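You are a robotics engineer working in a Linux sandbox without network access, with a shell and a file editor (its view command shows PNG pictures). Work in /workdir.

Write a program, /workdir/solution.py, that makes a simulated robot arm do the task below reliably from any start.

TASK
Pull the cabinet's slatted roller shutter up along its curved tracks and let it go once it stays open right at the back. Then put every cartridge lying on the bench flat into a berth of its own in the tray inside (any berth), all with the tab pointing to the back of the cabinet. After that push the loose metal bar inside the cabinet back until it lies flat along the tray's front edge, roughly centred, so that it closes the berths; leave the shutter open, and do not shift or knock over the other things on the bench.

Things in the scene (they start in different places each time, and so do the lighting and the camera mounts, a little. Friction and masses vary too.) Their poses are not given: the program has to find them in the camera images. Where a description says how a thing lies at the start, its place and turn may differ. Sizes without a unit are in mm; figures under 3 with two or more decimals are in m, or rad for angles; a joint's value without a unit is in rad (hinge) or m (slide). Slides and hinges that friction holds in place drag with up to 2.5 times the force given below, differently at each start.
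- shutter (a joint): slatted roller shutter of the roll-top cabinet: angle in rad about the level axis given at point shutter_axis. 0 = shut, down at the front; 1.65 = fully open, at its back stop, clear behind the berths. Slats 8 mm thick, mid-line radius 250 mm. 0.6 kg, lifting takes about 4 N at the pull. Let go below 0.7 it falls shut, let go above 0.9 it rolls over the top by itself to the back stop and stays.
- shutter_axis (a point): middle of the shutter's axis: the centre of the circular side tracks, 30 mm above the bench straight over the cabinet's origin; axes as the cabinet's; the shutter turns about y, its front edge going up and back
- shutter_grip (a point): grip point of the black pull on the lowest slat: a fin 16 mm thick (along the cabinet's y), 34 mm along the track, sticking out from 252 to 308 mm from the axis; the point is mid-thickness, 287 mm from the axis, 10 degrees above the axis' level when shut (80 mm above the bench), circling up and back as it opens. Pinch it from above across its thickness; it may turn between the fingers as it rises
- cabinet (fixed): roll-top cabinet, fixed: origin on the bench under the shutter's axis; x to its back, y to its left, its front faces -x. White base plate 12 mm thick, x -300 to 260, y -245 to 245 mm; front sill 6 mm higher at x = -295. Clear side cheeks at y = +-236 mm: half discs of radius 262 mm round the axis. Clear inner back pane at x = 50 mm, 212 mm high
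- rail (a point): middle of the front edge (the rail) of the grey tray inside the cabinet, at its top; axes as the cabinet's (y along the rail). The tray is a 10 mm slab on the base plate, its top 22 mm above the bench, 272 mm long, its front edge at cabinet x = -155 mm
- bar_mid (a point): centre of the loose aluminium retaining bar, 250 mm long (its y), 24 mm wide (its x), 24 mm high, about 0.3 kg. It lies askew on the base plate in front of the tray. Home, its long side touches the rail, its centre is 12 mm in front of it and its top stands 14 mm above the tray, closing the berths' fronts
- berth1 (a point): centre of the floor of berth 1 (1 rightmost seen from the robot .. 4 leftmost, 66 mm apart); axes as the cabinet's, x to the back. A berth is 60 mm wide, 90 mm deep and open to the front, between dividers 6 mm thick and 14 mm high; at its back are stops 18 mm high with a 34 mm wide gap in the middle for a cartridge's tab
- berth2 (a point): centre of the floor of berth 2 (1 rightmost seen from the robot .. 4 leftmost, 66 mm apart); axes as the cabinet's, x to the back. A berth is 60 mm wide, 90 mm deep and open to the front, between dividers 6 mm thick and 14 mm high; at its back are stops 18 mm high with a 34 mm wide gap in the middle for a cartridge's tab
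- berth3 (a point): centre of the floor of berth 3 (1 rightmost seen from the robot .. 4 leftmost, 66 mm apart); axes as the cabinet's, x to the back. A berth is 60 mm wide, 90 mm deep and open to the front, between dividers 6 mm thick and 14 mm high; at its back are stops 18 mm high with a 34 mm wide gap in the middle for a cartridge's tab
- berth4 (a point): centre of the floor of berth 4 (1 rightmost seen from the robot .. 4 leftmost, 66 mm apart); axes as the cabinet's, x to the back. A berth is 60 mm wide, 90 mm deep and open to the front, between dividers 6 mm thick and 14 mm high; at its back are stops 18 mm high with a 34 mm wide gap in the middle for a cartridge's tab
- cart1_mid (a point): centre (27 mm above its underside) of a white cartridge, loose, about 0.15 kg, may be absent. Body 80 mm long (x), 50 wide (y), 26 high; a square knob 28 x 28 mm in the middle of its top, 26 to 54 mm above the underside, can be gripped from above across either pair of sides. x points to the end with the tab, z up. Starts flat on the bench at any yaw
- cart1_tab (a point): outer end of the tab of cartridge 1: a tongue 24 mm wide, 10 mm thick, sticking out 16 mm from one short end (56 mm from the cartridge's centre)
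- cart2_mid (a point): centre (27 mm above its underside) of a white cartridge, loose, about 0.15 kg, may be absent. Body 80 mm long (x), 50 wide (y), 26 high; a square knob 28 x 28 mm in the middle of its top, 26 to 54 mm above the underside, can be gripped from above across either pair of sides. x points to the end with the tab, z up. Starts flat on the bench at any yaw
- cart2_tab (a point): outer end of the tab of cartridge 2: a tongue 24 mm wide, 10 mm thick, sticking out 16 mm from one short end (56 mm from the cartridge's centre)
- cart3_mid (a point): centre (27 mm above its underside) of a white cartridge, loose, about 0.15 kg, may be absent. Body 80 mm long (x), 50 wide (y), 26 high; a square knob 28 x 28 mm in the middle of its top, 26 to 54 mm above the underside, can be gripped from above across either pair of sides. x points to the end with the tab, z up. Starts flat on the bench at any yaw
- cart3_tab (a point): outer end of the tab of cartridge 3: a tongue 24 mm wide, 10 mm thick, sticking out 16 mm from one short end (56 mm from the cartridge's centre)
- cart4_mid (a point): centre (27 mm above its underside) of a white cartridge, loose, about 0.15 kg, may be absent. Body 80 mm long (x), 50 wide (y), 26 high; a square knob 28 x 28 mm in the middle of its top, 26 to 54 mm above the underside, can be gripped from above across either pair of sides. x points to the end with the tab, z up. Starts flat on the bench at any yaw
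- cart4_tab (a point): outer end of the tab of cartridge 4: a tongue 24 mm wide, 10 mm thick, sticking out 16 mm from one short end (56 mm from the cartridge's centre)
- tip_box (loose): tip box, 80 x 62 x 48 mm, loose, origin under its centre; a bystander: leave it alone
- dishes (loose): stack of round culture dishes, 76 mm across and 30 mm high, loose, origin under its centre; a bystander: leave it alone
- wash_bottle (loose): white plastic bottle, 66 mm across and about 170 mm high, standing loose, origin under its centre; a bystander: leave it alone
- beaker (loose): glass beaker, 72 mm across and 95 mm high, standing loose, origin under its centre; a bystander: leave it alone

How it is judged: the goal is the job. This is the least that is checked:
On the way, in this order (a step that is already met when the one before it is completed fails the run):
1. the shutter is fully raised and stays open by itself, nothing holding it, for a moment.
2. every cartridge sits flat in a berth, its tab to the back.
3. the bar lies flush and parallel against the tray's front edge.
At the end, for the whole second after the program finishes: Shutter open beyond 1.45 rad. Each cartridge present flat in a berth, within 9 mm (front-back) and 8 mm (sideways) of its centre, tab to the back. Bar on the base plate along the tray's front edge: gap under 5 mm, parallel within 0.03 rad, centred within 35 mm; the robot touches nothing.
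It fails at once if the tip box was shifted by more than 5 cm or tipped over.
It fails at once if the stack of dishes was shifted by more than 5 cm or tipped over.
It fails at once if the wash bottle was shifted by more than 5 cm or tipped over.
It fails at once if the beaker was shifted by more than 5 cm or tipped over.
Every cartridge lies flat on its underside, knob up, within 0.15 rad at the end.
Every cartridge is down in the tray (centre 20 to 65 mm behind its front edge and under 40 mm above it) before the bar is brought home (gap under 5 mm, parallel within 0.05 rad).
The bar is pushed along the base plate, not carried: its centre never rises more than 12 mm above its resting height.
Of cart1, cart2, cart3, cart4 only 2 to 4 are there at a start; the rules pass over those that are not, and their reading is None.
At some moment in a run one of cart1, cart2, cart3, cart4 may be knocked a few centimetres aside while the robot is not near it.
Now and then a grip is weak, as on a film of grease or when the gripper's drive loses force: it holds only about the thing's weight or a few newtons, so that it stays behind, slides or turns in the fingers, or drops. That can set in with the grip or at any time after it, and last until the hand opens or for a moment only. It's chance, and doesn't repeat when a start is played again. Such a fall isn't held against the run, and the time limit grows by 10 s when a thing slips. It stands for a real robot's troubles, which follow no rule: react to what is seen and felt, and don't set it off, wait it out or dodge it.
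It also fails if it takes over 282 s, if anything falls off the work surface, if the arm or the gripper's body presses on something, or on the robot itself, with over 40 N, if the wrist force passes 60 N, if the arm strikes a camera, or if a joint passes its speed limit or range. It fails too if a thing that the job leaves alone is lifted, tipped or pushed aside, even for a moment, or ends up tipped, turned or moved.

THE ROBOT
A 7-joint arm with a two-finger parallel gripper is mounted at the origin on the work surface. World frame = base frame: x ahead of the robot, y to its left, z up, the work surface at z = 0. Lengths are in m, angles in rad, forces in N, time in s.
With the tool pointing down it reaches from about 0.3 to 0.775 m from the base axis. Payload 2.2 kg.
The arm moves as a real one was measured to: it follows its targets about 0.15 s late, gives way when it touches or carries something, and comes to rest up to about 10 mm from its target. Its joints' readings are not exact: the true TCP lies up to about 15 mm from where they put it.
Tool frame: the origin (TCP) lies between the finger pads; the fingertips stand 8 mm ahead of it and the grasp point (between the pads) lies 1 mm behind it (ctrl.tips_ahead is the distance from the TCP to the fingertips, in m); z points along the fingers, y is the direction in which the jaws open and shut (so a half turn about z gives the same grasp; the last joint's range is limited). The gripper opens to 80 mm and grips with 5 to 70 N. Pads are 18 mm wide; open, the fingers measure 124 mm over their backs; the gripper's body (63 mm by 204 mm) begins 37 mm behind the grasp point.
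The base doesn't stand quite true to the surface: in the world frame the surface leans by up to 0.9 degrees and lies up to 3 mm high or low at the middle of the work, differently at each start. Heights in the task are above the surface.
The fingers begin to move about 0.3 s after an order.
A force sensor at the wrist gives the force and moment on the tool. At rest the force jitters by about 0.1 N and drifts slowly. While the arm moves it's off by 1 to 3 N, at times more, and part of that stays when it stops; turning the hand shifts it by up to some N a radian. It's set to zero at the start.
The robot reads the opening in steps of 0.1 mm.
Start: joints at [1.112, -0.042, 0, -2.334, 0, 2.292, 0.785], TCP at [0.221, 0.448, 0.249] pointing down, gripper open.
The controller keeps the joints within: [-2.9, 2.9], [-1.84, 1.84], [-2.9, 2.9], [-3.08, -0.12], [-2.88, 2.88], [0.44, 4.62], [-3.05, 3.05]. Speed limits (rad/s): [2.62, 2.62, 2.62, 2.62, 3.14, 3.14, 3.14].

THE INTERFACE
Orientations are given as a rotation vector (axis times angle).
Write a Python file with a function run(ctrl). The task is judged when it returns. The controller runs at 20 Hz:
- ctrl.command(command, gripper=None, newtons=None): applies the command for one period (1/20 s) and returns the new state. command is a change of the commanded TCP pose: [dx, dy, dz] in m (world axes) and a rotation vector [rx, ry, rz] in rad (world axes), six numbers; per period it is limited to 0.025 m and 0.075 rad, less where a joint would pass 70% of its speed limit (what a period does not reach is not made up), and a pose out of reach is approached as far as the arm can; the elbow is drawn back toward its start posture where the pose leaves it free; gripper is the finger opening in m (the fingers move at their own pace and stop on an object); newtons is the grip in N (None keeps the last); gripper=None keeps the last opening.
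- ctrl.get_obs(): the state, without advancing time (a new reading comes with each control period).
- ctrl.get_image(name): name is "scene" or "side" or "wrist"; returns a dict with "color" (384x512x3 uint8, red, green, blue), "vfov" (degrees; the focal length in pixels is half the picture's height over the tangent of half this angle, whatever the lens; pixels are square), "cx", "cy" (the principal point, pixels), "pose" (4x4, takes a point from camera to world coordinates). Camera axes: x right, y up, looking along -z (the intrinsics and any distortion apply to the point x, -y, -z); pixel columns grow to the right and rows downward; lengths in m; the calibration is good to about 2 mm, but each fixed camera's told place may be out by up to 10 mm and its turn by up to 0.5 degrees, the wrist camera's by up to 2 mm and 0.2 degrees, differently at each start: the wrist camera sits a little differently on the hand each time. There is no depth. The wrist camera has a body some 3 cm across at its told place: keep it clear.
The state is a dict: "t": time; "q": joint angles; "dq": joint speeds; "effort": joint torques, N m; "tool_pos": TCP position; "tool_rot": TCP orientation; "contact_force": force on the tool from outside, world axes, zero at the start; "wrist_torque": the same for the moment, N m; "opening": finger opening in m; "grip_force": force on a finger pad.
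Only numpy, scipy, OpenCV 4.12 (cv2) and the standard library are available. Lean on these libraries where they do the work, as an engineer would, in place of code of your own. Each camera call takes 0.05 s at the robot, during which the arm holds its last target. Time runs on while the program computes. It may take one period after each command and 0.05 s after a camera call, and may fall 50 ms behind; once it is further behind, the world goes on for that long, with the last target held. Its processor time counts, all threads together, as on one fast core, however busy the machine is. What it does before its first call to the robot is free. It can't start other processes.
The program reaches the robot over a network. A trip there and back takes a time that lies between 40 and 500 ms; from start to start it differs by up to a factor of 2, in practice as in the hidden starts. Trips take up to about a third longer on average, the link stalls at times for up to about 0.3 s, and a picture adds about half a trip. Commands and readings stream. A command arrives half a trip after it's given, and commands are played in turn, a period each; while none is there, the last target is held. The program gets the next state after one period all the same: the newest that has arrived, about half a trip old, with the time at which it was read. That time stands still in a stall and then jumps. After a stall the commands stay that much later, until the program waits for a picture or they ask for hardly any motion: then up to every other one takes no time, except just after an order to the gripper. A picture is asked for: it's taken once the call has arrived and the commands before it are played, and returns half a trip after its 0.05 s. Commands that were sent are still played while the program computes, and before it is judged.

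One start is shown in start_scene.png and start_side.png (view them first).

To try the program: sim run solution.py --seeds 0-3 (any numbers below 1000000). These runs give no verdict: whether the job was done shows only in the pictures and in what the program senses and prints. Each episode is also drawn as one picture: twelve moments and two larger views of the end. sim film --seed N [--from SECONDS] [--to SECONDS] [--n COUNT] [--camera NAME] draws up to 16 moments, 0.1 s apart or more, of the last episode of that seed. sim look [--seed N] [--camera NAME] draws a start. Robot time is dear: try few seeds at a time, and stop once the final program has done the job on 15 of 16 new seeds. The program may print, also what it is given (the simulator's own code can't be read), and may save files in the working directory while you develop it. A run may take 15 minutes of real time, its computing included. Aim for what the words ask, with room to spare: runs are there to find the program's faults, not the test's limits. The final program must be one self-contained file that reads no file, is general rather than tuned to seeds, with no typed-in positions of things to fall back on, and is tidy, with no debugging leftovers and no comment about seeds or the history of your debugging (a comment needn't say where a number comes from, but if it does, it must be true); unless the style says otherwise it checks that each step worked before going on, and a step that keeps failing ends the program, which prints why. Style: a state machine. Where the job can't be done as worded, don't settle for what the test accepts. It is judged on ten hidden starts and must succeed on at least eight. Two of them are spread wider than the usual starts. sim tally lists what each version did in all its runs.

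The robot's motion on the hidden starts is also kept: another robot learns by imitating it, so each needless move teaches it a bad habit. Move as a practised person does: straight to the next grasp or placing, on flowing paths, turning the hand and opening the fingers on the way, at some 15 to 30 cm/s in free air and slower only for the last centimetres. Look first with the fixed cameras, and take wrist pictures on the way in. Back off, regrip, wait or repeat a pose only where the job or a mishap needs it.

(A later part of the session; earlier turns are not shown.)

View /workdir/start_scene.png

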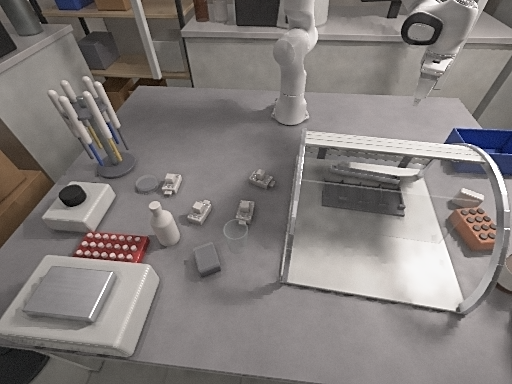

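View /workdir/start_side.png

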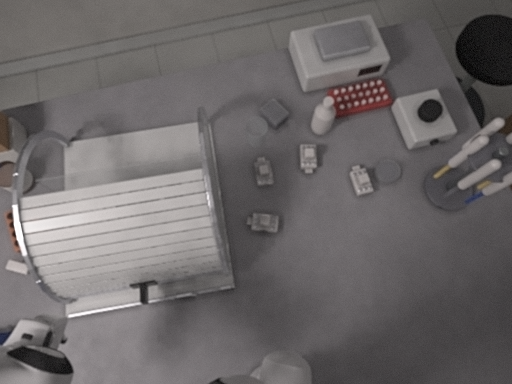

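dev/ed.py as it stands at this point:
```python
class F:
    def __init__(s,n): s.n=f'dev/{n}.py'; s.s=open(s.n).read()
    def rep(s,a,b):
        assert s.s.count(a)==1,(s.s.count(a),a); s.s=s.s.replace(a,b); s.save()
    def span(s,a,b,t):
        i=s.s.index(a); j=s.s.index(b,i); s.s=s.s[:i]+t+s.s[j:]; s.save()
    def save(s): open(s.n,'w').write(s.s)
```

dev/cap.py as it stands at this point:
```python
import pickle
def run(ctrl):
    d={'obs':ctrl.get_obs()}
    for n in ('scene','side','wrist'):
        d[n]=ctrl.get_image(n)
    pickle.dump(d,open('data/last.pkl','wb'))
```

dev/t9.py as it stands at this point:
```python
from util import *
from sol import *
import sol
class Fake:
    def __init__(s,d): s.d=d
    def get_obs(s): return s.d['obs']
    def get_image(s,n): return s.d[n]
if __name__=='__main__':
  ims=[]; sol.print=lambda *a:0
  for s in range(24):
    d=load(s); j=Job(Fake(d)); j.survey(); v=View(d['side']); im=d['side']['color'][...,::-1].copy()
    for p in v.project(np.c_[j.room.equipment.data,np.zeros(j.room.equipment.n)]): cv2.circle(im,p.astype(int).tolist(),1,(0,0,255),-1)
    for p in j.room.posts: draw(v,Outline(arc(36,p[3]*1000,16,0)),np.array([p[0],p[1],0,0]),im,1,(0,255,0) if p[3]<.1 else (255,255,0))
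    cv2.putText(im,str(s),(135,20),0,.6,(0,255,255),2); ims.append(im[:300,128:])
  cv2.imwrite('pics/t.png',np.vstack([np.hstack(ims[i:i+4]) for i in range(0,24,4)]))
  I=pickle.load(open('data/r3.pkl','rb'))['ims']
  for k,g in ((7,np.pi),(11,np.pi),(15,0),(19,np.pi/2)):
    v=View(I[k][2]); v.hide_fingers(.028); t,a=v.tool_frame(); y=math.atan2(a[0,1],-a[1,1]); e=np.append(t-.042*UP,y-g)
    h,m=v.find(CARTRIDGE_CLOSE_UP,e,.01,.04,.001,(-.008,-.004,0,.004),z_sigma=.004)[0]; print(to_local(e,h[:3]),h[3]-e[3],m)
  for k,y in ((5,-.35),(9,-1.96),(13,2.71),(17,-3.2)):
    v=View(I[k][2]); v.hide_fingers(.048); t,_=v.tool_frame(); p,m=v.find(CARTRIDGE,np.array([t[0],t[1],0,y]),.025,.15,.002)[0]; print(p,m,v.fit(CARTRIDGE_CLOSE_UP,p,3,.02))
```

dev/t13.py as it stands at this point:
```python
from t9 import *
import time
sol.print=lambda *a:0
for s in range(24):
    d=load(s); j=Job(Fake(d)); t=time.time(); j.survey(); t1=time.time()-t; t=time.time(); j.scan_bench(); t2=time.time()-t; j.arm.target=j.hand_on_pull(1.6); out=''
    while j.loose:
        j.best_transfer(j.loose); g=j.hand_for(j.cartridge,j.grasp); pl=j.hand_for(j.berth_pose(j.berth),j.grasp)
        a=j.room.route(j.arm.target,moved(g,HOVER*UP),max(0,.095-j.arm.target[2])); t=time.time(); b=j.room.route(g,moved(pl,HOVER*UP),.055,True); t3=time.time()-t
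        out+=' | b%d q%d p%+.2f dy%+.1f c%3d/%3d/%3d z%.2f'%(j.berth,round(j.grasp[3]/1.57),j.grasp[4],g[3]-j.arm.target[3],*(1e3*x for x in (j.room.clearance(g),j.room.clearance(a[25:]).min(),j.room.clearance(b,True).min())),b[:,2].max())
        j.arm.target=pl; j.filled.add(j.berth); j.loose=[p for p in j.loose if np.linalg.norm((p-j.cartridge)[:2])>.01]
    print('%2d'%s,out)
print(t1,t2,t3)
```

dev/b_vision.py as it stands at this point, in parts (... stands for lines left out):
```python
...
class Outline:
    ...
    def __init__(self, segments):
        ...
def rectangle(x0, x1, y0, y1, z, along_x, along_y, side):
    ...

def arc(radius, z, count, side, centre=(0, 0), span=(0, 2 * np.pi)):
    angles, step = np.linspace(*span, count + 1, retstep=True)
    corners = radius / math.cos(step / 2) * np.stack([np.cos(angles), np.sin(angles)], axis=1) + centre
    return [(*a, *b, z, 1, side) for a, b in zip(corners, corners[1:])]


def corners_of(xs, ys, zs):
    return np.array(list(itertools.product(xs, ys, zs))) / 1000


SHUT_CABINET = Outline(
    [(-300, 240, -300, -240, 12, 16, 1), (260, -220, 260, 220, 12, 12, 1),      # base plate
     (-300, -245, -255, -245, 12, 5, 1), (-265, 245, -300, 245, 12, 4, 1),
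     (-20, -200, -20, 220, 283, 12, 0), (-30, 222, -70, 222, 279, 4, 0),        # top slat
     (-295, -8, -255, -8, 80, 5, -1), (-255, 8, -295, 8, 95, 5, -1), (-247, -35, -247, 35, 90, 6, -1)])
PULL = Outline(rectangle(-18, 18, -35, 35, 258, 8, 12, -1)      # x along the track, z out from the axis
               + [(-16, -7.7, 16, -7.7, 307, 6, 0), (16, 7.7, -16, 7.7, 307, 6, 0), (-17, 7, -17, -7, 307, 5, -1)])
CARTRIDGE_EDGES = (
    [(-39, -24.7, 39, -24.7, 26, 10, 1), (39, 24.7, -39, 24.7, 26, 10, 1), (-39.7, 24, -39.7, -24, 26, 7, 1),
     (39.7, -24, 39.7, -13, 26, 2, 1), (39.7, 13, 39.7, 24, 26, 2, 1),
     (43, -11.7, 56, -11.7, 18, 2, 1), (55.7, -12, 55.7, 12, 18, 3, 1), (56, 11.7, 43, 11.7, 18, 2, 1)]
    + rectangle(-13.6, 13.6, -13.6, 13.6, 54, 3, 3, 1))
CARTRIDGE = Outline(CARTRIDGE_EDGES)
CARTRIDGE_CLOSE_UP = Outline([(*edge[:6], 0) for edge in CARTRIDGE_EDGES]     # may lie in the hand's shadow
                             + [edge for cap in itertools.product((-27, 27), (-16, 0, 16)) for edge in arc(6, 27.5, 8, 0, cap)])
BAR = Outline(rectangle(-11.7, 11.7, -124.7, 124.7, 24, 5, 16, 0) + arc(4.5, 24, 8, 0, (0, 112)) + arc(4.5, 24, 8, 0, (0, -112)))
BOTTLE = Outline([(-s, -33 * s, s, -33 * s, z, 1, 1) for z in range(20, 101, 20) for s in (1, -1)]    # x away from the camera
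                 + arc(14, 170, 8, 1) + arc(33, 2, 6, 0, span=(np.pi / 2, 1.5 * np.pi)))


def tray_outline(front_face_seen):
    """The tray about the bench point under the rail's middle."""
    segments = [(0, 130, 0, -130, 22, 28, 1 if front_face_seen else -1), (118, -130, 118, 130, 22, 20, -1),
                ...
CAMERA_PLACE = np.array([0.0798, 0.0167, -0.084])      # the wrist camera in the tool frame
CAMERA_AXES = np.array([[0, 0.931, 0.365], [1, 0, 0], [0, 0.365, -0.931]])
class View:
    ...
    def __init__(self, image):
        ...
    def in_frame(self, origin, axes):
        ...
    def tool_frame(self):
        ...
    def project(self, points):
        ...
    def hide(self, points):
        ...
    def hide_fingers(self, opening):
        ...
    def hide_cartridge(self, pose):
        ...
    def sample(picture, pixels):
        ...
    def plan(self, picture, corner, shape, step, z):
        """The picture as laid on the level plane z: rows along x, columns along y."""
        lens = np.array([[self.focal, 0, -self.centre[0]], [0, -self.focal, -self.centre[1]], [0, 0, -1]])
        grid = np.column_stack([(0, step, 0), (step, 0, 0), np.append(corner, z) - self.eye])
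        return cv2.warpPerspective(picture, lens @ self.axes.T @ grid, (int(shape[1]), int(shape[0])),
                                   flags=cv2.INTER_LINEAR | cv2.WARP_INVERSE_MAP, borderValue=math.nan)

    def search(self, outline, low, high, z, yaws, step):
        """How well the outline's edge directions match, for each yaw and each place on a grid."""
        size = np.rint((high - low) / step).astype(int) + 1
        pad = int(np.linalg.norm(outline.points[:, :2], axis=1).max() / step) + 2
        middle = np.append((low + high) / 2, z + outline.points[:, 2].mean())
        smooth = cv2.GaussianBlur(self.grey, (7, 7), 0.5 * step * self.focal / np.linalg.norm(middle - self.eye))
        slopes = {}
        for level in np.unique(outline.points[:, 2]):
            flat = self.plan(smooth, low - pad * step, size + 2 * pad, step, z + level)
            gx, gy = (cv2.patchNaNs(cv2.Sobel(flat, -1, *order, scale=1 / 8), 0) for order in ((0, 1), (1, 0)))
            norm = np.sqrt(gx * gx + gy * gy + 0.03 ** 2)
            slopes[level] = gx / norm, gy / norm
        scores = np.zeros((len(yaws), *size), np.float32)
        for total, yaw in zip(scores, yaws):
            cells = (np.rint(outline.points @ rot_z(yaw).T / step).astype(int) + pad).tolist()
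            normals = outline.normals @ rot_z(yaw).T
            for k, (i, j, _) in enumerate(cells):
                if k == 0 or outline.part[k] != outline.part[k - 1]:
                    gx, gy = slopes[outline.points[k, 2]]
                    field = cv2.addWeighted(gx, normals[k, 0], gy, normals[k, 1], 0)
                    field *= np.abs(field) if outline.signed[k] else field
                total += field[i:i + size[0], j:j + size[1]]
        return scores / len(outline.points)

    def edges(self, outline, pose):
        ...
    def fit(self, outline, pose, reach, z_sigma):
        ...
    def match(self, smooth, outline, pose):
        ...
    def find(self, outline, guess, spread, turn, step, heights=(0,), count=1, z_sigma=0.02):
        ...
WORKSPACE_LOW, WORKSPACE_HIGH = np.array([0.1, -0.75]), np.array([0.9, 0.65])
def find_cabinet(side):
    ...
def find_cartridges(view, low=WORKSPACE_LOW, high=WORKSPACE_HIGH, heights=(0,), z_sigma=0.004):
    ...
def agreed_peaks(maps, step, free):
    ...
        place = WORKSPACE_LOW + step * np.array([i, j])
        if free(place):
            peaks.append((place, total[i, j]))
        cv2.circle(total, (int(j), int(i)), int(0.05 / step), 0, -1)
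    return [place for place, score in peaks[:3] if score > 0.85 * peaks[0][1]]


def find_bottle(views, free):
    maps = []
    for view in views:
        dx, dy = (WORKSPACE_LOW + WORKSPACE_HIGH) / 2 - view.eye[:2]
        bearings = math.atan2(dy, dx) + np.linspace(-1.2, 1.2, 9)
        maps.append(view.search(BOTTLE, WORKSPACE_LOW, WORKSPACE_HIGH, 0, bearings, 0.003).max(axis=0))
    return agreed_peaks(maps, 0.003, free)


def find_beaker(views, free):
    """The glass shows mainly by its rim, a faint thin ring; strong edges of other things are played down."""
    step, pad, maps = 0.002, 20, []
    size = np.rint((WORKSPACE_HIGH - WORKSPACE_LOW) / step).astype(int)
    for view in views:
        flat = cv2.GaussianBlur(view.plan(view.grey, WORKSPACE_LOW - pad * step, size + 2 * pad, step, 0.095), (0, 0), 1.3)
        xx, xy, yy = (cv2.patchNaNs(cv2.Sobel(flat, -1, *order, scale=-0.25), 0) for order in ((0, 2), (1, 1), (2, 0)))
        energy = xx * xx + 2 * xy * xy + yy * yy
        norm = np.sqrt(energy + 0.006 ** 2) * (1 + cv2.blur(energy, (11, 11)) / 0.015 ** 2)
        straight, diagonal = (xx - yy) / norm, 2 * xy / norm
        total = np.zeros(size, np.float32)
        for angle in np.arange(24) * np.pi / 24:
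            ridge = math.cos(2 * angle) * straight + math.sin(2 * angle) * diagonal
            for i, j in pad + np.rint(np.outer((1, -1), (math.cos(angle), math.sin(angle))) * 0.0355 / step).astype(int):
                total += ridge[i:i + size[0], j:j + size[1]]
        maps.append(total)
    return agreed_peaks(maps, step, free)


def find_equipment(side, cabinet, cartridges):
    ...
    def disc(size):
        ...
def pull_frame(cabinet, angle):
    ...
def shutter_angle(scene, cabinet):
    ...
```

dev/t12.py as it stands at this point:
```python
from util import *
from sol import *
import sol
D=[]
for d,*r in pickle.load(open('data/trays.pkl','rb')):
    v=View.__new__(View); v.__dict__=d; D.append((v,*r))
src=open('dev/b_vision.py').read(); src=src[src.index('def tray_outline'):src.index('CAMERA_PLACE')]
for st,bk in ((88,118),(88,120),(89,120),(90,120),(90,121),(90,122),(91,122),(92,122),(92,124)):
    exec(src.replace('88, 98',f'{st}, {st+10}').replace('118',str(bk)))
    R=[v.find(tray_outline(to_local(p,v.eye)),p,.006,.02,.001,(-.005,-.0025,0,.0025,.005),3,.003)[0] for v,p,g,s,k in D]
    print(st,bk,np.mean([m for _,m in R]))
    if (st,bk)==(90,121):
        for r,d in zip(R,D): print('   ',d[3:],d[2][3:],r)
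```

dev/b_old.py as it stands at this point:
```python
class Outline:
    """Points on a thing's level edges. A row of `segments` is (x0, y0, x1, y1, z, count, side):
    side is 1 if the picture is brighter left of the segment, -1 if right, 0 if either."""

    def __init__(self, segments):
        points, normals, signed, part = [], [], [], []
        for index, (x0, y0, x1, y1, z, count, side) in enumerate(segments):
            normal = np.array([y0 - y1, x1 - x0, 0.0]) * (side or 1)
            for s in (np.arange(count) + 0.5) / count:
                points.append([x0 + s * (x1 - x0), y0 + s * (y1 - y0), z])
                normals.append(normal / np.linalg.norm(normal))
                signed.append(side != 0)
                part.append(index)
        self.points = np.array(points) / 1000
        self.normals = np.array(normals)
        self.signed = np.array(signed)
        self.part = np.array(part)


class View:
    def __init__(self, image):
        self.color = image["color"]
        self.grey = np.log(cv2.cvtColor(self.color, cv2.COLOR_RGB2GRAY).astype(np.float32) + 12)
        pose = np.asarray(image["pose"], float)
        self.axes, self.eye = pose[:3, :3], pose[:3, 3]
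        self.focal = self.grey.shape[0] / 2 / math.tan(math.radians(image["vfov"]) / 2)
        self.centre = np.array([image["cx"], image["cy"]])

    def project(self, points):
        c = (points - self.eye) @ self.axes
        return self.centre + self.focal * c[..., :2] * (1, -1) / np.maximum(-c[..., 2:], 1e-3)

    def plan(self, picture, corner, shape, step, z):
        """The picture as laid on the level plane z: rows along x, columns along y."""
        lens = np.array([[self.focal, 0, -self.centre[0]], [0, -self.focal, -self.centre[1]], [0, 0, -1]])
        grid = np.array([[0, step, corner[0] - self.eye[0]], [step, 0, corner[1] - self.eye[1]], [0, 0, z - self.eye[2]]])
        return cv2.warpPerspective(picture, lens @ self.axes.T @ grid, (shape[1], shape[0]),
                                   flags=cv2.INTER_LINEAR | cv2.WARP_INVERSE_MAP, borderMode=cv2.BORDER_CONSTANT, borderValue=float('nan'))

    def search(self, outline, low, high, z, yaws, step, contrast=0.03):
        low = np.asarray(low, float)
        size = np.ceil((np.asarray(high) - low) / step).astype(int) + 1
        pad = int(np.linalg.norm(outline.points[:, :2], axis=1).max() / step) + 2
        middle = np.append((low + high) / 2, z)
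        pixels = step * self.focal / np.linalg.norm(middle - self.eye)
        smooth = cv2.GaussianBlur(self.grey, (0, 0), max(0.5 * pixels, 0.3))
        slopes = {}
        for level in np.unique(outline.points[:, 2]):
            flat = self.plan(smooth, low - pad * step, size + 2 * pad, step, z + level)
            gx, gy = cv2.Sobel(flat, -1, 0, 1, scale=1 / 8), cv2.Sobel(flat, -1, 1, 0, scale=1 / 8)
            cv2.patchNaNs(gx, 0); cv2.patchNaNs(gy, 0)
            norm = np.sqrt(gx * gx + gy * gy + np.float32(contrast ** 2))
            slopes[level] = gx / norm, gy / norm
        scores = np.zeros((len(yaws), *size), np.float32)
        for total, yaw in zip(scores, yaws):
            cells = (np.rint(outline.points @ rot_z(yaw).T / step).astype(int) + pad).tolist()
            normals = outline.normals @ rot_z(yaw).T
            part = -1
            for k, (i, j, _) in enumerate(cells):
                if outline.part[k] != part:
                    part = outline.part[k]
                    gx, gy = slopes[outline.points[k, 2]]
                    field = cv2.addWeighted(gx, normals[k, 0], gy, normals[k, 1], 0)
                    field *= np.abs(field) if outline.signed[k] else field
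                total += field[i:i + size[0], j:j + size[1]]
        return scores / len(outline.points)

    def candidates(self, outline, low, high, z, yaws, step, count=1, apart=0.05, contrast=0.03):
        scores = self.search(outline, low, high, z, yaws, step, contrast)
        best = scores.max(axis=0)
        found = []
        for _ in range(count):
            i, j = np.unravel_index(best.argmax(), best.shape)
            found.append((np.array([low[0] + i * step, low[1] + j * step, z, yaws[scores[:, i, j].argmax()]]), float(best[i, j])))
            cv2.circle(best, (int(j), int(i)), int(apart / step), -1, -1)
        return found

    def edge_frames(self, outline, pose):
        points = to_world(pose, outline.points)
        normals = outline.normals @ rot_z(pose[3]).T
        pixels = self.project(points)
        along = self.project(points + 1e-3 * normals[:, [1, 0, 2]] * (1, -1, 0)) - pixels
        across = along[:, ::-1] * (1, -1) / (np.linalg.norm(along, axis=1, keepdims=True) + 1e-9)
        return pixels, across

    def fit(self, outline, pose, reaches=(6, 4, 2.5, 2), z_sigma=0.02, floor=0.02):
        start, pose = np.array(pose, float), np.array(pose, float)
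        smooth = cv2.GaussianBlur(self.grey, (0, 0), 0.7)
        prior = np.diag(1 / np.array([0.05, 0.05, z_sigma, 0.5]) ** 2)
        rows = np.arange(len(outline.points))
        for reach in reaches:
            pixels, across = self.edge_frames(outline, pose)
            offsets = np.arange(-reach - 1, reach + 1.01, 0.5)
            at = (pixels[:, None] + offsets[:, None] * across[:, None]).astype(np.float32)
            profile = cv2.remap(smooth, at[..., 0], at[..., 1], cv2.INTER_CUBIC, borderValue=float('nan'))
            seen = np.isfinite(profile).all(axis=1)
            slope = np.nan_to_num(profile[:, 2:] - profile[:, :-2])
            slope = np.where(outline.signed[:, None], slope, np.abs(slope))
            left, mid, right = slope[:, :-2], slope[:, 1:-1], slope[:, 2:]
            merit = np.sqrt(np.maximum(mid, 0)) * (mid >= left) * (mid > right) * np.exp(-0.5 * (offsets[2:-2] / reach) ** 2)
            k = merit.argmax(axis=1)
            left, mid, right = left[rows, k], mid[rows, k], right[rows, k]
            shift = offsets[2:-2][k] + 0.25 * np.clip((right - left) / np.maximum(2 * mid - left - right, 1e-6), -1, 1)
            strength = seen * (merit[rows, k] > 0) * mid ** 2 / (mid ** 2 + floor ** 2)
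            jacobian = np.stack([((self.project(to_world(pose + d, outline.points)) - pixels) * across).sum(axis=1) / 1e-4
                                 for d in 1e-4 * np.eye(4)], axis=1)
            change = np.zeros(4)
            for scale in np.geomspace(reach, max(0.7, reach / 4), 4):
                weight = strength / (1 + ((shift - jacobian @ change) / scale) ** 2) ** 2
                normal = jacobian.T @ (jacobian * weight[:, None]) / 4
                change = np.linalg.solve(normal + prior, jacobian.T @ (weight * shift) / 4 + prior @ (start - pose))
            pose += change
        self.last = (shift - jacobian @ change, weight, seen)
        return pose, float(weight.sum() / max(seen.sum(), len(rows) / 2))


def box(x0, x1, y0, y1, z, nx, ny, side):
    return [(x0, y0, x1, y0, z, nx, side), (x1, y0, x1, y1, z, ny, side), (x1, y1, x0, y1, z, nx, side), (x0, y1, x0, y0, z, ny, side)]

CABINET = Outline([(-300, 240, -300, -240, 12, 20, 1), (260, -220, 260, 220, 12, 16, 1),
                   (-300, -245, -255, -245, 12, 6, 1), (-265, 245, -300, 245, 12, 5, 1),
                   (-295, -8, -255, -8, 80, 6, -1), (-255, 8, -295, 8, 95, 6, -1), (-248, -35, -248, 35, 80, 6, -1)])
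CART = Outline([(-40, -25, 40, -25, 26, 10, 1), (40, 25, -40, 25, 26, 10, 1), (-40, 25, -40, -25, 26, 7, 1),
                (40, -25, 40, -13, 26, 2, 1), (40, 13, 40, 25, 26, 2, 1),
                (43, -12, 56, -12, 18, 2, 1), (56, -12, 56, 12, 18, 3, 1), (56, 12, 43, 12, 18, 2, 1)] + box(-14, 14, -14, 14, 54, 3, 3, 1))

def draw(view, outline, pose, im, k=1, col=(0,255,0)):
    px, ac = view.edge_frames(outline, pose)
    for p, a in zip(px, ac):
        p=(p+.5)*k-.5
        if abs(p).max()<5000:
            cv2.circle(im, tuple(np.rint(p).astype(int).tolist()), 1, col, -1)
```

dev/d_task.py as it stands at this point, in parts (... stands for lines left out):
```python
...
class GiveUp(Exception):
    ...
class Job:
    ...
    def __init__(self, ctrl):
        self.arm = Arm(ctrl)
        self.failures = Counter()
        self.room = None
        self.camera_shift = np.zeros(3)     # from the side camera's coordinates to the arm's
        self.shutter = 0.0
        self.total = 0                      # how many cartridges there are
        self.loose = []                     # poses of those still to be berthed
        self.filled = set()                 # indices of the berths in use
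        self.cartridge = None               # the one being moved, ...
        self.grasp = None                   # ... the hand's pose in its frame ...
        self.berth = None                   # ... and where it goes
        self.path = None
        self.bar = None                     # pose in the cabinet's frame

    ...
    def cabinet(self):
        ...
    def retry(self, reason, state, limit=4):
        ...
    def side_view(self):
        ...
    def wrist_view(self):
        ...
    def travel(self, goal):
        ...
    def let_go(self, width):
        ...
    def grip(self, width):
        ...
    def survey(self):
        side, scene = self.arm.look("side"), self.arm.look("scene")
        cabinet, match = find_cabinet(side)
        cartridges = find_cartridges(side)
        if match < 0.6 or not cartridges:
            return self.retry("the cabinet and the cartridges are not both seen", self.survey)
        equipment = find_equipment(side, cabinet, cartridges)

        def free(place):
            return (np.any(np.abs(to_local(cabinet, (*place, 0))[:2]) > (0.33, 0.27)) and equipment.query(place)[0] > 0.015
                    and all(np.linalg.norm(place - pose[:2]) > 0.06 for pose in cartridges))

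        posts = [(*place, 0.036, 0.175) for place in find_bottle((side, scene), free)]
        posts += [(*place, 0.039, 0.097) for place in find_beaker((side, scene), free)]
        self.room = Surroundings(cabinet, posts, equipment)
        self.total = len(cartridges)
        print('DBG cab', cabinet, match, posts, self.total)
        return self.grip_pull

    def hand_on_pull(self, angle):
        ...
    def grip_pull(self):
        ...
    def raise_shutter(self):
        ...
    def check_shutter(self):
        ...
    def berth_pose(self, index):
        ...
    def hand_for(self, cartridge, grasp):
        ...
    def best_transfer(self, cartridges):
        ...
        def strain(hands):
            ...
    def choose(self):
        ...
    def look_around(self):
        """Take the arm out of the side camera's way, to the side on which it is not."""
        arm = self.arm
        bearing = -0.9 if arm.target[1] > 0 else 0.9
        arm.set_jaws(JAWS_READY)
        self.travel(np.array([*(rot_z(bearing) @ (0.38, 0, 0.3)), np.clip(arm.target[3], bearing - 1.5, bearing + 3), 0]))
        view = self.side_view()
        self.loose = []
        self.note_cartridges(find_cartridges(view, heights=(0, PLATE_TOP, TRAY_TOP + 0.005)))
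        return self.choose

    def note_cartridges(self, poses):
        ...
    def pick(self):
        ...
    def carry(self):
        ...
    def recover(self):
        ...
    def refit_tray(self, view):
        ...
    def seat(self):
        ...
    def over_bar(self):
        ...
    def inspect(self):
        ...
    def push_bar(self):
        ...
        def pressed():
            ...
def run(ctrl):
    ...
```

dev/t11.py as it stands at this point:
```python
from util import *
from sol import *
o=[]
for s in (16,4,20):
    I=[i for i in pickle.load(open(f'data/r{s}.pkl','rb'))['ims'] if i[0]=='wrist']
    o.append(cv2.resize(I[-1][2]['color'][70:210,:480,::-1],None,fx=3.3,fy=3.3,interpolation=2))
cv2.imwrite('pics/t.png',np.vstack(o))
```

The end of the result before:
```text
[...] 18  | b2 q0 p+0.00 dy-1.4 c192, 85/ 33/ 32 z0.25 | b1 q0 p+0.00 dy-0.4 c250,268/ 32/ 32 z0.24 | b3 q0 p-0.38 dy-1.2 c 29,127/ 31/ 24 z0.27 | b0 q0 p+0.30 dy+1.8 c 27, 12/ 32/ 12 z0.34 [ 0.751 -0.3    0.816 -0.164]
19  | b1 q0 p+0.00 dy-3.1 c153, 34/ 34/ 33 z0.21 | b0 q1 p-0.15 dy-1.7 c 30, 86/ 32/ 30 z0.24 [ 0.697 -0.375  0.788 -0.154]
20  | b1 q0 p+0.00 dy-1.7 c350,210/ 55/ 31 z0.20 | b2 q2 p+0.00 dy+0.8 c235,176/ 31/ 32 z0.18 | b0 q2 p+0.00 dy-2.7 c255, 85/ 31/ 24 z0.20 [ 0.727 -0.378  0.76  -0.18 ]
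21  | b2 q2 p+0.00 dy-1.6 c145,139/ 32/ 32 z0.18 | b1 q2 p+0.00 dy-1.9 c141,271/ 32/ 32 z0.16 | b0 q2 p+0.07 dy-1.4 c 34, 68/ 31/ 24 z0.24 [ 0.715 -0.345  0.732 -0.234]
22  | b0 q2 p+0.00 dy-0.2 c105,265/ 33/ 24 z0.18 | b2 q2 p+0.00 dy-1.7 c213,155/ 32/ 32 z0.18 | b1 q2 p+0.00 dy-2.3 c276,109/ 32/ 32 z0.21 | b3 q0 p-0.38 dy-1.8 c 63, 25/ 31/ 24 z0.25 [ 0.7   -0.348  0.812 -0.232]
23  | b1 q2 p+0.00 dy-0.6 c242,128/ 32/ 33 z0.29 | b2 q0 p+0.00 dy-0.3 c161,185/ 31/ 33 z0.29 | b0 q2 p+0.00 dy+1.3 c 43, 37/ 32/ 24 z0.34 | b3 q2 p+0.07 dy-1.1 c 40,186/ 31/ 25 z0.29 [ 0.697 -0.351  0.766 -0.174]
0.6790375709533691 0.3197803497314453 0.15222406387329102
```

```bash
cd /workdir; PYTHONPATH=dev python3 - <<'E'
from ed import F
v=F('b_vision')
v.span("BOTTLE = Outline","\n\ndef tray_outline","""BOTTLE = Outline(silhouette(33, range(20, 101, 20)) + arc(14, 170, 8, 1) + arc(33, 2, 6, 0, span=NEAR_HALF))
BEAKER_WALL = Outline(silhouette(36, range(5, 70, 15)) + arc(36, 2, 6, 1, span=NEAR_HALF))
""")
v.rep("def corners_of",'''def silhouette(radius, heights):
    """The two sides of a bright upright cylinder, x pointing away from the camera."""
    return [(-side, -radius * side, side, -radius * side, z, 1, 1) for z in heights for side in (1, -1)]


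def corners_of''')
v.rep("SHUT_CABINET = Outline(","NEAR_HALF = np.pi / 2, 1.5 * np.pi\nSHUT_CABINET = Outline(")
v.rep("z, yaws, step):","z, yaws, step, contrast=0.03):"); v.rep("gy * gy + 0.03 ** 2","gy * gy + contrast ** 2")
v.span("def find_bottle","def find_beaker",'''def search_round(view, outline, contrast):
    """Scores for a round thing, whose outline turns with its bearing from the camera."""
    dx, dy = (WORKSPACE_LOW + WORKSPACE_HIGH) / 2 - view.eye[:2]
    bearings = math.atan2(dy, dx) + np.linspace(-1.2, 1.2, 9)
    return view.search(outline, WORKSPACE_LOW, WORKSPACE_HIGH, 0, bearings, 0.003, contrast)


def find_bottle(views):
    return agreed_peaks([search_round(view, BOTTLE, 0.03).max(axis=0) for view in views], 0.003)


''')
v.rep("        maps.append(total)\n","        wall = np.abs(search_round(view, BEAKER_WALL, 0.008)).max(axis=0)\n        maps.append(total + 8 * cv2.resize(wall, total.shape[::-1]))\n")
v.rep('The glass shows mainly by its rim, a faint thin ring; strong edges of other things are played down.','The glass shows by its rim, a faint thin ring, and by a wall a little lighter or darker than the bench.')
t=F('d_task')
t.rep("            self.camera_shift[:2] += axes[:2] @ offset[:3]\n            self.room.posts[:, :2] += axes[:2] @ offset[:3]\n","")
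t.rep("        self.cartridge, _ = view.fit(","""        if not self.camera_shift.any() and np.linalg.norm((pose - self.cartridge)[:2]) < 0.022:
            self.camera_shift[:2] = (pose - self.cartridge)[:2]
            self.room.posts[:, :2] += self.camera_shift[:2]
        self.cartridge, _ = view.fit(""")
t.rep("        self.loose = [pose for pose in find_cartridges(self.side_view()) if not self.room.inside(pose)]","""        view = self.side_view()
        for area in (self.start_area, (WORKSPACE_LOW, WORKSPACE_HIGH)):
            self.loose = [pose for pose in find_cartridges(view, *area) if not self.room.inside(pose)]
            if len(self.loose) + len(self.filled) >= self.total:
                break""")
t.rep("        self.total = len(cartridges)\n","        self.total = len(cartridges)\n        self.start_area = np.min(cartridges, axis=0)[:2] - 0.12, np.max(cartridges, axis=0)[:2] + 0.12\n")
t.rep("        self.loose = []                     #","        self.start_area = None              # corners of the part of the bench on which they were found\n        self.loose = []                     #")
E
for s in $(seq 24 47); do sim run dev/cap.py --seeds $s >/dev/null; mv data/last.pkl data/s$s.pkl; done
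cat > dev/t16.py <<'E'
from t9 import *
sol.print=lambda *a:0
ims=[]
for s in range(48):
    d=load(s); j=Job(Fake(d)); j.survey(); v=View(d['side']); im=d['side']['color'][...,::-1].copy()
    f=v.find(CARTRIDGE,np.array([.5,-.05,0,0]),np.array([.4,.7]),np.pi,.003,(0,),8,.004)
    if s>23: print(s,j.cabinet,'%.2f'%find_cabinet(v)[1],j.total,np.round([m for p,m in f[:6]],2),len(j.room.posts))
    im=cv2.convertScaleAbs(im,alpha=2,beta=-80)
    for p in j.room.posts[2:]: draw(v,Outline(arc(p[2]*1000+6,p[3]*1000,6,0)),np.array([p[0],p[1],0,0]),im,1,(0,255,0) if p[3]<.1 else (255,255,0))
    for x,m in f:
        a=v.project(to_world(x,[[0,0,.03],[.07,0,.03]])).astype(int).tolist()
        if m>.75: cv2.arrowedLine(im,a[0],a[1],(0,0,255),1)
    cv2.putText(im,str(s),(235,85),0,.5,(0,255,255),2); ims.append(im[70:280,230:430])
cv2.imwrite('pics/t.png',np.vstack([np.hstack(ims[i:i+8]) for i in range(0,48,8)]))
E
python3 dev/t16.py; sed -i 's/range(24)/[7,21]+list(range(24,48))/' dev/t13.py; python3 dev/t13.py
```

View /workdir/pics/t.png

```text
24 [ 0.6308  0.2364 -0.0005  0.0093] 0.87 4 [0.94 0.93 0.91 0.84 0.61 0.58] 4
25 [ 0.6866  0.1383  0.0007 -0.025 ] 0.88 4 [0.93 0.89 0.88 0.87 0.6  0.58] 4
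26 [ 0.691   0.1297 -0.0061  0.0395] 0.92 2 [0.92 0.91 0.61 0.6  0.59 0.52] 4
27 [ 0.7021  0.1811  0.0024 -0.0327] 0.85 4 [0.9  0.89 0.89 0.87 0.68 0.66] 4
28 [ 0.6084  0.246  -0.004  -0.0732] 0.89 4 [0.92 0.89 0.88 0.84 0.66 0.65] 4
29 [ 0.6475  0.2177 -0.0132 -0.0351] 0.81 4 [0.91 0.91 0.88 0.84 0.6  0.58] 4
30 [ 0.6437  0.2366 -0.0055  0.025 ] 0.90 2 [0.93 0.89 0.62 0.59 0.54 0.5 ] 4
31 [0.6969 0.1136 0.0021 0.001 ] 0.92 2 [0.93 0.92 0.62 0.59 0.59 0.56] 4
32 [ 0.6528  0.217   0.0006 -0.0258] 0.92 2 [0.89 0.82 0.6  0.59 0.51 0.5 ] 4
33 [ 0.674   0.2052 -0.0051 -0.0395] 0.94 3 [0.95 0.92 0.91 0.62 0.61 0.6 ] 4
34 [ 0.673   0.1919 -0.0038  0.0178] 0.88 3 [0.9  0.9  0.86 0.6  0.6  0.58] 4
35 [ 0.6835  0.1517 -0.0088  0.0696] 0.95 2 [0.93 0.92 0.65 0.64 0.62 0.58] 4
36 [ 0.6744  0.2335  0.0085 -0.0137] 0.89 3 [0.91 0.89 0.88 0.66 0.65 0.65] 4
37 [ 0.6569  0.2466 -0.0084  0.0439] 0.92 2 [0.91 0.86 0.62 0.6  0.58 0.56] 4
38 [0.6659 0.2144 0.0005 0.023 ] 0.89 2 [0.92 0.87 0.67 0.63 0.6  0.6 ] 4
39 [ 0.6921  0.2006 -0.0006 -0.0327] 0.87 4 [0.93 0.92 0.87 0.84 0.63 0.62] 4
40 [ 0.7004  0.1771  0.0031 -0.0734] 0.93 4 [0.95 0.95 0.9  0.89 0.64 0.63] 4
41 [0.7211 0.1527 0.0045 0.063 ] 0.82 4 [0.92 0.9  0.89 0.88 0.61 0.55] 5
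42 [0.7175 0.122  0.0102 0.0283] 0.88 4 [0.92 0.92 0.88 0.86 0.66 0.66] 4
43 [ 0.689   0.1919 -0.0022  0.0524] 0.93 4 [0.94 0.94 0.92 0.84 0.63 0.61] 4
44 [ 0.6675  0.2082 -0.0071  0.0848] 0.84 4 [0.92 0.9  0.9  0.83 0.58 0.53] 4
45 [0.675  0.2824 0.0034 0.0557] 0.91 4 [0.93 0.91 0.89 0.87 0.59 0.55] 4
46 [ 0.6996  0.2269 -0.0004  0.0265] 0.92 3 [0.93 0.89 0.87 0.61 0.57 0.56] 4
47 [ 0.7075  0.1912 -0.0093 -0.0659] 0.79 2 [0.9  0.89 0.63 0.61 0.53 0.53] 4
 7  | b2 q2 p+0.15 dy-2.0 c 30,161/ 32/ 30 z0.27 | b1 q0 p-0.22 dy-0.4 c 82,  8/ 28/ -1 z0.29 [ 0.712 -0.366  0.756 -0.208  0.598 -0.384  0.3    0.45 ]
21  | b1 q2 p+0.00 dy-1.9 c141,271/ 33/ 33 z0.16 | b0 q2 p+0.00 dy-1.6 c145,139/ 30/ 24 z0.17 | b2 q2 p+0.07 dy-1.4 c 34, 68/ 31/ 33 z0.21 [ 0.715 -0.345  0.732 -0.234]
24  | b1 q0 p+0.38 dy-1.9 c300,194/ 33/ 33 z0.28 | b2 q0 p+0.00 dy+1.9 c117, 57/ 32/ 33 z0.24 | b3 q0 p+0.53 dy+1.8 c 37,115/ 32/ 22 z0.30 | b0 q1 p-0.15 dy-1.7 c 35, 21/ 31/ 21 z0.27 [ 0.718 -0.378  0.77  -0.226]
25  | b2 q2 p+0.00 dy-1.9 c117, 82/ 31/ 33 z0.21 | b0 q0 p+0.00 dy-2.4 c197,225/ 30/ 24 z0.19 | b1 q0 p+0.00 dy+0.0 c 31,137/ 32/ 31 z0.18 | b3 q0 p+0.30 dy+2.4 c 32, 39/ 32/ 25 z0.27 [ 0.724 -0.318  0.776 -0.184]
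26  | b1 q2 p+0.00 dy-1.1 c182,213/ 36/ 32 z0.16 | b2 q2 p+0.00 dy-3.1 c 84,149/ 31/ 33 z0.17 [ 0.727 -0.372  0.76  -0.224]
27  | b2 q0 p+0.00 dy-1.1 c228,195/ 33/ 32 z0.19 | b3 q0 p+0.00 dy-0.7 c137,135/ 31/ 25 z0.19 | b1 q2 p+0.00 dy+0.1 c 34, 55/ 31/ 33 z0.24 | b0 q0 p+0.22 dy-0.6 c 29,139/ 31/ 24 z0.21 [ 0.763 -0.357  0.762 -0.174]
28  | b1 q2 p+0.00 dy-1.3 c264,187/ 34/ 32 z0.28 | b2 q0 p+0.00 dy-2.6 c 99, 60/ 31/ 33 z0.32 | b3 q2 p+0.00 dy+0.8 c111,248/ 32/ 24 z0.28 | b0 q1 p-0.22 dy-4.8 c 43, 30/ 31/ 30 z0.35 [ 0.736 -0.327  0.828 -0.168]
29  | b1 q0 p+0.00 dy-2.4 c 70,128/ 31/ 33 z0.25 | b2 q0 p+0.00 dy+0.7 c197,285/ 31/ 32 z0.20 | b3 q1 p+0.30 dy+1.4 c 32,149/ 32/ 32 z0.30 | b0 q1 p+0.07 dy+1.5 c  3, 61/ 20/  3 z0.33 [ 0.775 -0.345  0.784 -0.178]
30  | b2 q0 p+0.00 dy-0.4 c 37, 82/ 31/ 32 z0.24 | b1 q0 p+0.38 dy+1.1 c 32,121/ 32/ 32 z0.30 [ 0.703 -0.381  0.772 -0.234]
31  | b2 q0 p+0.45 dy-1.8 c 42, 70/ 32/ 33 z0.27 | b1 q2 p+0.00 dy+0.2 c 63,110/ 33/ 33 z0.18 [ 0.739 -0.372  0.792 -0.212]
32  | b1 q2 p+0.00 dy-2.8 c194, 87/ 31/ 32 z0.23 | b0 q2 p+0.38 dy-0.9 c 13, 65/ 25/ 13 z0.31 [ 0.697 -0.318  0.826 -0.19 ]
33  | b1 q2 p+0.00 dy-1.3 c194, 83/ 31/ 33 z0.21 | b2 q2 p+0.00 dy-3.5 c156,213/ 30/ 32 z0.18 | b3 q1 p+0.38 dy-1.4 c 23, -4/ 23/ -4 z0.33 [ 0.739 -0.363  0.782 -0.16 ]
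34  | b0 q2 p+0.00 dy-0.6 c145,116/ 32/ 24 z0.18 | b2 q0 p+0.00 dy-0.4 c 68,203/ 32/ 33 z0.19 | b1 q2 p+0.22 dy+1.3 c 38, 70/ 32/ 33 z0.24 [ 0.697 -0.387  0.788 -0.178]
35  | b1 q2 p+0.00 dy-1.5 c158, 94/ 31/ 33 z0.18 | b0 q-1 p+0.15 dy-1.6 c 39, 44/ 32/ 33 z0.19 [ 0.697 -0.348  0.808 -0.196]
36  | b2 q0 p+0.00 dy-0.4 c125,203/ 32/ 33 z0.19 | b0 q0 p+0.00 dy-0.2 c209,200/ 32/ 25 z0.20 | b1 q2 p+0.07 dy-0.1 c112, 36/ 29/ 33 z0.24 [ 0.751 -0.327  0.814 -0.166]
37  | b1 q2 p+0.00 dy-2.3 c234, 31/ 34/ 31 z0.21 | b0 q2 p+0.38 dy-0.5 c 22,172/ 31/ 22 z0.23 [ 0.7   -0.363  0.808 -0.14 ]
38  | b1 q0 p+0.00 dy-3.2 c118, 99/ 32/ 33 z0.20 | b2 q2 p+0.30 dy+0.0 c105, 23/ 31/ 23 z0.23 [ 0.691 -0.396  0.8   -0.17 ]
39  | b2 q0 p+0.00 dy-2.0 c 39,153/ 32/ 33 z0.18 | b1 q0 p+0.00 dy-1.4 c115,215/ 32/ 33 z0.17 | b0 q0 p+0.45 dy+0.7 c218, 30/ 32/ 17 z0.26 | b3 q2 p+0.00 dy-0.2 c228, 84/ 32/ 24 z0.21 [ 0.691 -0.36   0.844 -0.172]
40  | b2 q2 p+0.00 dy-1.4 c245,228/ 33/ 32 z0.18 | b1 q2 p+0.00 dy-1.8 c 29,102/ 32/ 29 z0.21 | b0 q2 p+0.00 dy-2.7 c147,286/ 31/ 24 z0.16 | b3 q0 p+0.00 dy-4.4 c 29,153/ 29/ 24 z0.21 [ 0.763 -0.354  0.752 -0.17 ]
41  | b2 q0 p+0.00 dy-0.9 c201,163/ 33/ 32 z0.23 | b1 q2 p+0.00 dy+1.1 c 40,125/ 32/ 32 z0.24 | b0 q2 p+0.00 dy-2.0 c125,220/ 31/ 25 z0.22 | b3 q2 p+0.00 dy-2.5 c 89, 92/ 30/ 24 z0.23 [ 0.727 -0.366  0.818 -0.208  0.464  0.06 ]
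42  | b0 q0 p+0.00 dy-2.7 c 46, 55/ 32/ 24 z0.20 | b2 q2 p+0.00 dy+0.5 c 46,169/ 32/ 33 z0.19 | b1 q2 p+0.00 dy-3.1 c124,174/ 30/ 32 z0.18 | b3 q1 p+0.45 dy-1.8 c 40, 45/ 31/ 29 z0.30 [ 0.73  -0.363  0.768 -0.22 ]
43  | b2 q0 p+0.00 dy-0.6 c 32, 92/ 32/ 32 z0.20 | b3 q0 p+0.00 dy+0.6 c133,199/ 32/ 24 z0.15 | b1 q2 p+0.00 dy-0.3 c215,172/ 32/ 32 z0.18 | b0 q-1 p+0.15 dy-0.2 c-36, 14/ -8/-36 z0.31 [ 0.694 -0.333  0.772 -0.214]
44  | b2 q2 p+0.00 dy-0.6 c185,298/ 42/ 32 z0.16 | b1 q2 p+0.00 dy-2.5 c 56,139/ 31/ 33 z0.17 | b3 q1 p+0.38 dy-1.5 c 34,107/ 32/ 33 z0.22 | b0 q2 p+0.38 dy-1.3 c-32, 50/  1/-32 z0.28 [ 0.757 -0.357  0.796 -0.15 ]
45  | b2 q0 p+0.00 dy-0.9 c170, 93/ 33/ 32 z0.19 | b0 q0 p+0.00 dy+0.4 c267,285/ 32/ 24 z0.18 | b1 q2 p+0.00 dy+0.7 c 60,141/ 31/ 33 z0.19 | b3 q0 p+0.07 dy-1.2 c 38, 68/ 32/ 24 z0.30 [ 0.709 -0.333  0.8   -0.22 ]
46  | b2 q0 p+0.00 dy-0.5 c 67,166/ 32/ 33 z0.19 | b1 q0 p+0.00 dy+0.3 c232,100/ 32/ 32 z0.19 | b0 q2 p+0.00 dy+1.0 c168,243/ 32/ 24 z0.15 [ 0.748 -0.36   0.77  -0.188]
47  | b2 q2 p+0.00 dy-0.8 c102, 84/ 32/ 33 z0.20 | b1 q2 p+0.30 dy-2.5 c260,198/ 31/ 32 z0.18 [ 0.709 -0.309  0.77  -0.22 ]
0.573108434677124 0.04739642143249512 0.11998629570007324
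```

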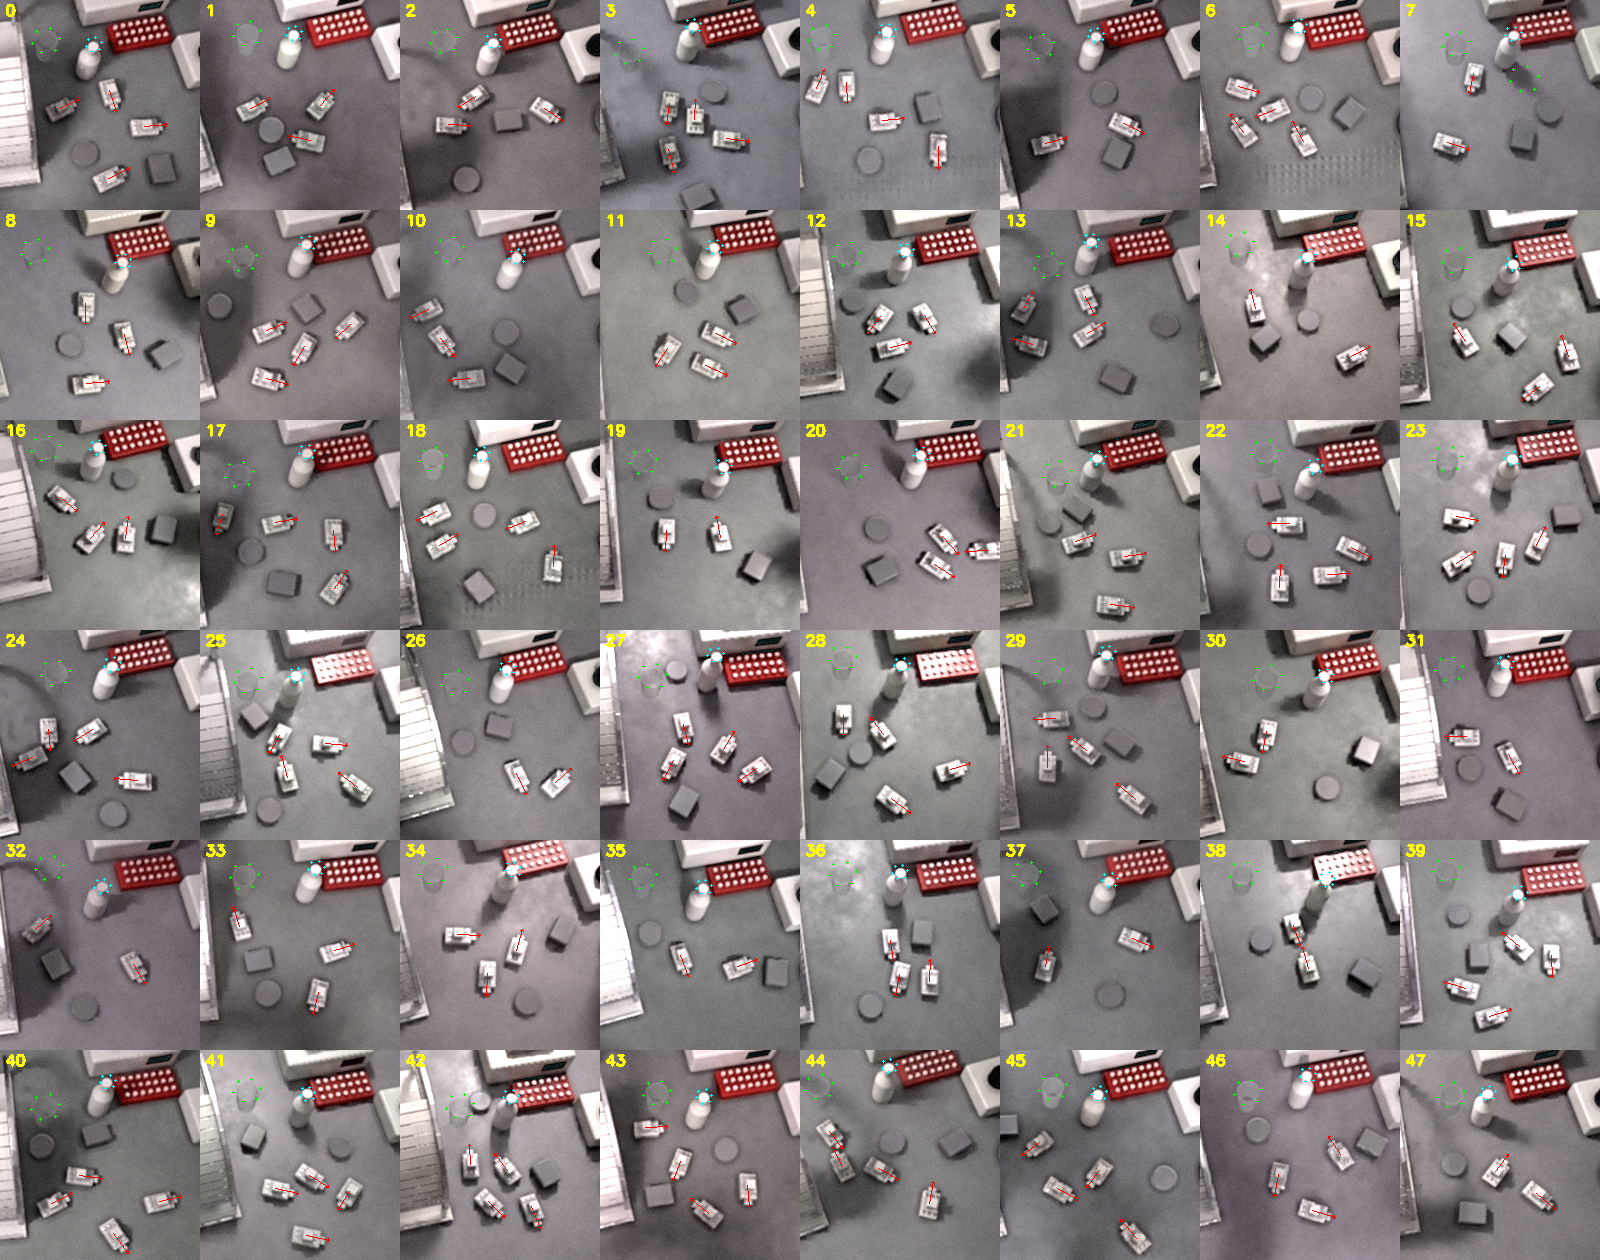

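```bash
cd /workdir; cat > dev/t17.py <<'E'
from t9 import *
sol.print=lambda *a:0
for s in (0,6,7,13,16,17,18,29,32,33,43,44):
    j=Job(Fake(load(s))); j.survey(); j.scan_bench()
    for p in j.loose:
        def best(yaws,L,axial=False):
            H=np.array([[p[0],p[1],.042,y,l] for y in yaws for l in np.arange(-L,L+.01,.05)]); 
            H=H[np.abs(np.arctan2(H[:,1],H[:,0])+.785-H[:,3])+.7*np.abs(H[:,4])<2.6]
            d=-hand_axes(H)[...,2] if axial else np.tile(UP,(len(H),1))
            c=np.min([j.room.clearances(H+np.c_[z*d,0*H[:,:2]]) for z in (0,.035,.07)],0); k=(np.minimum(c.min(0),.03)-.01*np.abs(H[:,4])).argmax()
            return c[:,k].min(),'[%3d %3d yaw%+.1f rel%+.2f l%+.2f]'%(*(1e3*c[:,k]),H[k,3],wrap(H[k,3]-p[3],np.pi/2),H[k,4])
        al=p[3]+np.arange(-6,7)*np.pi/2
        a=best(al,.6)
        if a[0]<.02: print(s,np.round(to_local(j.cabinet,p[:3])[:2],3),a[1],best(al,.9)[1],best(al,.9,1)[1],'diag',best(al+np.pi/4,.7)[1],'free',best(np.arange(-3,3.3,.1),.7)[1])
E
python3 dev/t17.py
```

```text
7 [ 0.082 -0.512] [ 96  11 yaw-2.0 rel+0.00 l+0.00] [ 96  11 yaw-2.0 rel+0.00 l+0.00] [ 96  11 yaw-2.0 rel+0.00 l+0.00] diag [ 99 -14 yaw+0.4 rel-0.79 l+0.05] free [ 96  14 yaw-2.1 rel-0.11 l+0.00]
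13 [-0.055 -0.331] [ 12  14 yaw+2.5 rel+0.00 l+0.60] [ 12  14 yaw+2.5 rel+0.00 l+0.60] [ 12  14 yaw+2.5 rel+0.00 l+0.60] diag [ 27  18 yaw-1.5 rel-0.79 l-0.40] free [ 28  30 yaw+2.0 rel-0.46 l+0.50]
16 [-0.023 -0.346] [  9   2 yaw+2.1 rel+0.00 l+0.35] [  9   2 yaw+2.1 rel+0.00 l+0.35] [  9   2 yaw+2.1 rel+0.00 l+0.35] diag [ 15   9 yaw-1.8 rel-0.79 l-0.35] free [ 17  14 yaw-1.7 rel-0.68 l-0.35]
17 [ 0.027 -0.349] [  6  11 yaw+2.7 rel+0.00 l+0.45] [  6  11 yaw+2.7 rel+0.00 l+0.45] [  6  11 yaw+2.7 rel+0.00 l+0.45] diag [ 10  13 yaw+1.9 rel-0.79 l+0.25] free [ 21  23 yaw+2.2 rel-0.46 l+0.35]
18 [ 0.041 -0.356] [ 16  15 yaw-1.4 rel+0.00 l-0.25] [ 16  15 yaw-1.4 rel+0.00 l-0.25] [ 16  15 yaw-1.4 rel+0.00 l-0.25] diag [ 30  43 yaw+0.9 rel-0.79 l+0.40] free [ 33  39 yaw+1.0 rel-0.73 l+0.40]
29 [ 0.017 -0.397] [  4   9 yaw-0.1 rel+0.00 l-0.15] [142  12 yaw+1.5 rel+0.00 l+0.90] [142  12 yaw+1.5 rel+0.00 l+0.90] diag [ 31  50 yaw+0.7 rel-0.79 l+0.25] free [ 32  33 yaw+0.9 rel-0.57 l+0.20]
33 [-0.018 -0.337] [ -2  -1 yaw+1.7 rel+0.00 l+0.25] [ -2  -1 yaw+1.7 rel+0.00 l+0.25] [ -2  -1 yaw+1.7 rel+0.00 l+0.25] diag [ 31  34 yaw+0.9 rel-0.79 l+0.55] free [ 36  38 yaw+0.9 rel+0.76 l+0.60]
43 [-0.02  -0.356] [-13 -17 yaw-1.7 rel+0.00 l-0.15] [-13 -17 yaw-1.7 rel+0.00 l-0.15] [-13 -17 yaw-1.7 rel+0.00 l-0.15] diag [ 11   6 yaw+2.2 rel-0.79 l+0.30] free [ 12  11 yaw+2.4 rel-0.60 l+0.35]
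44 [-0.031 -0.353] [ -6 -11 yaw-1.2 rel+0.00 l-0.20] [ -6 -11 yaw-1.2 rel+0.00 l-0.20] [ -6 -11 yaw-1.2 rel+0.00 l-0.20] diag [ 71  28 yaw+1.1 rel-0.79 l+0.70] free [ 30  31 yaw+1.0 rel+0.65 l+0.50]
```

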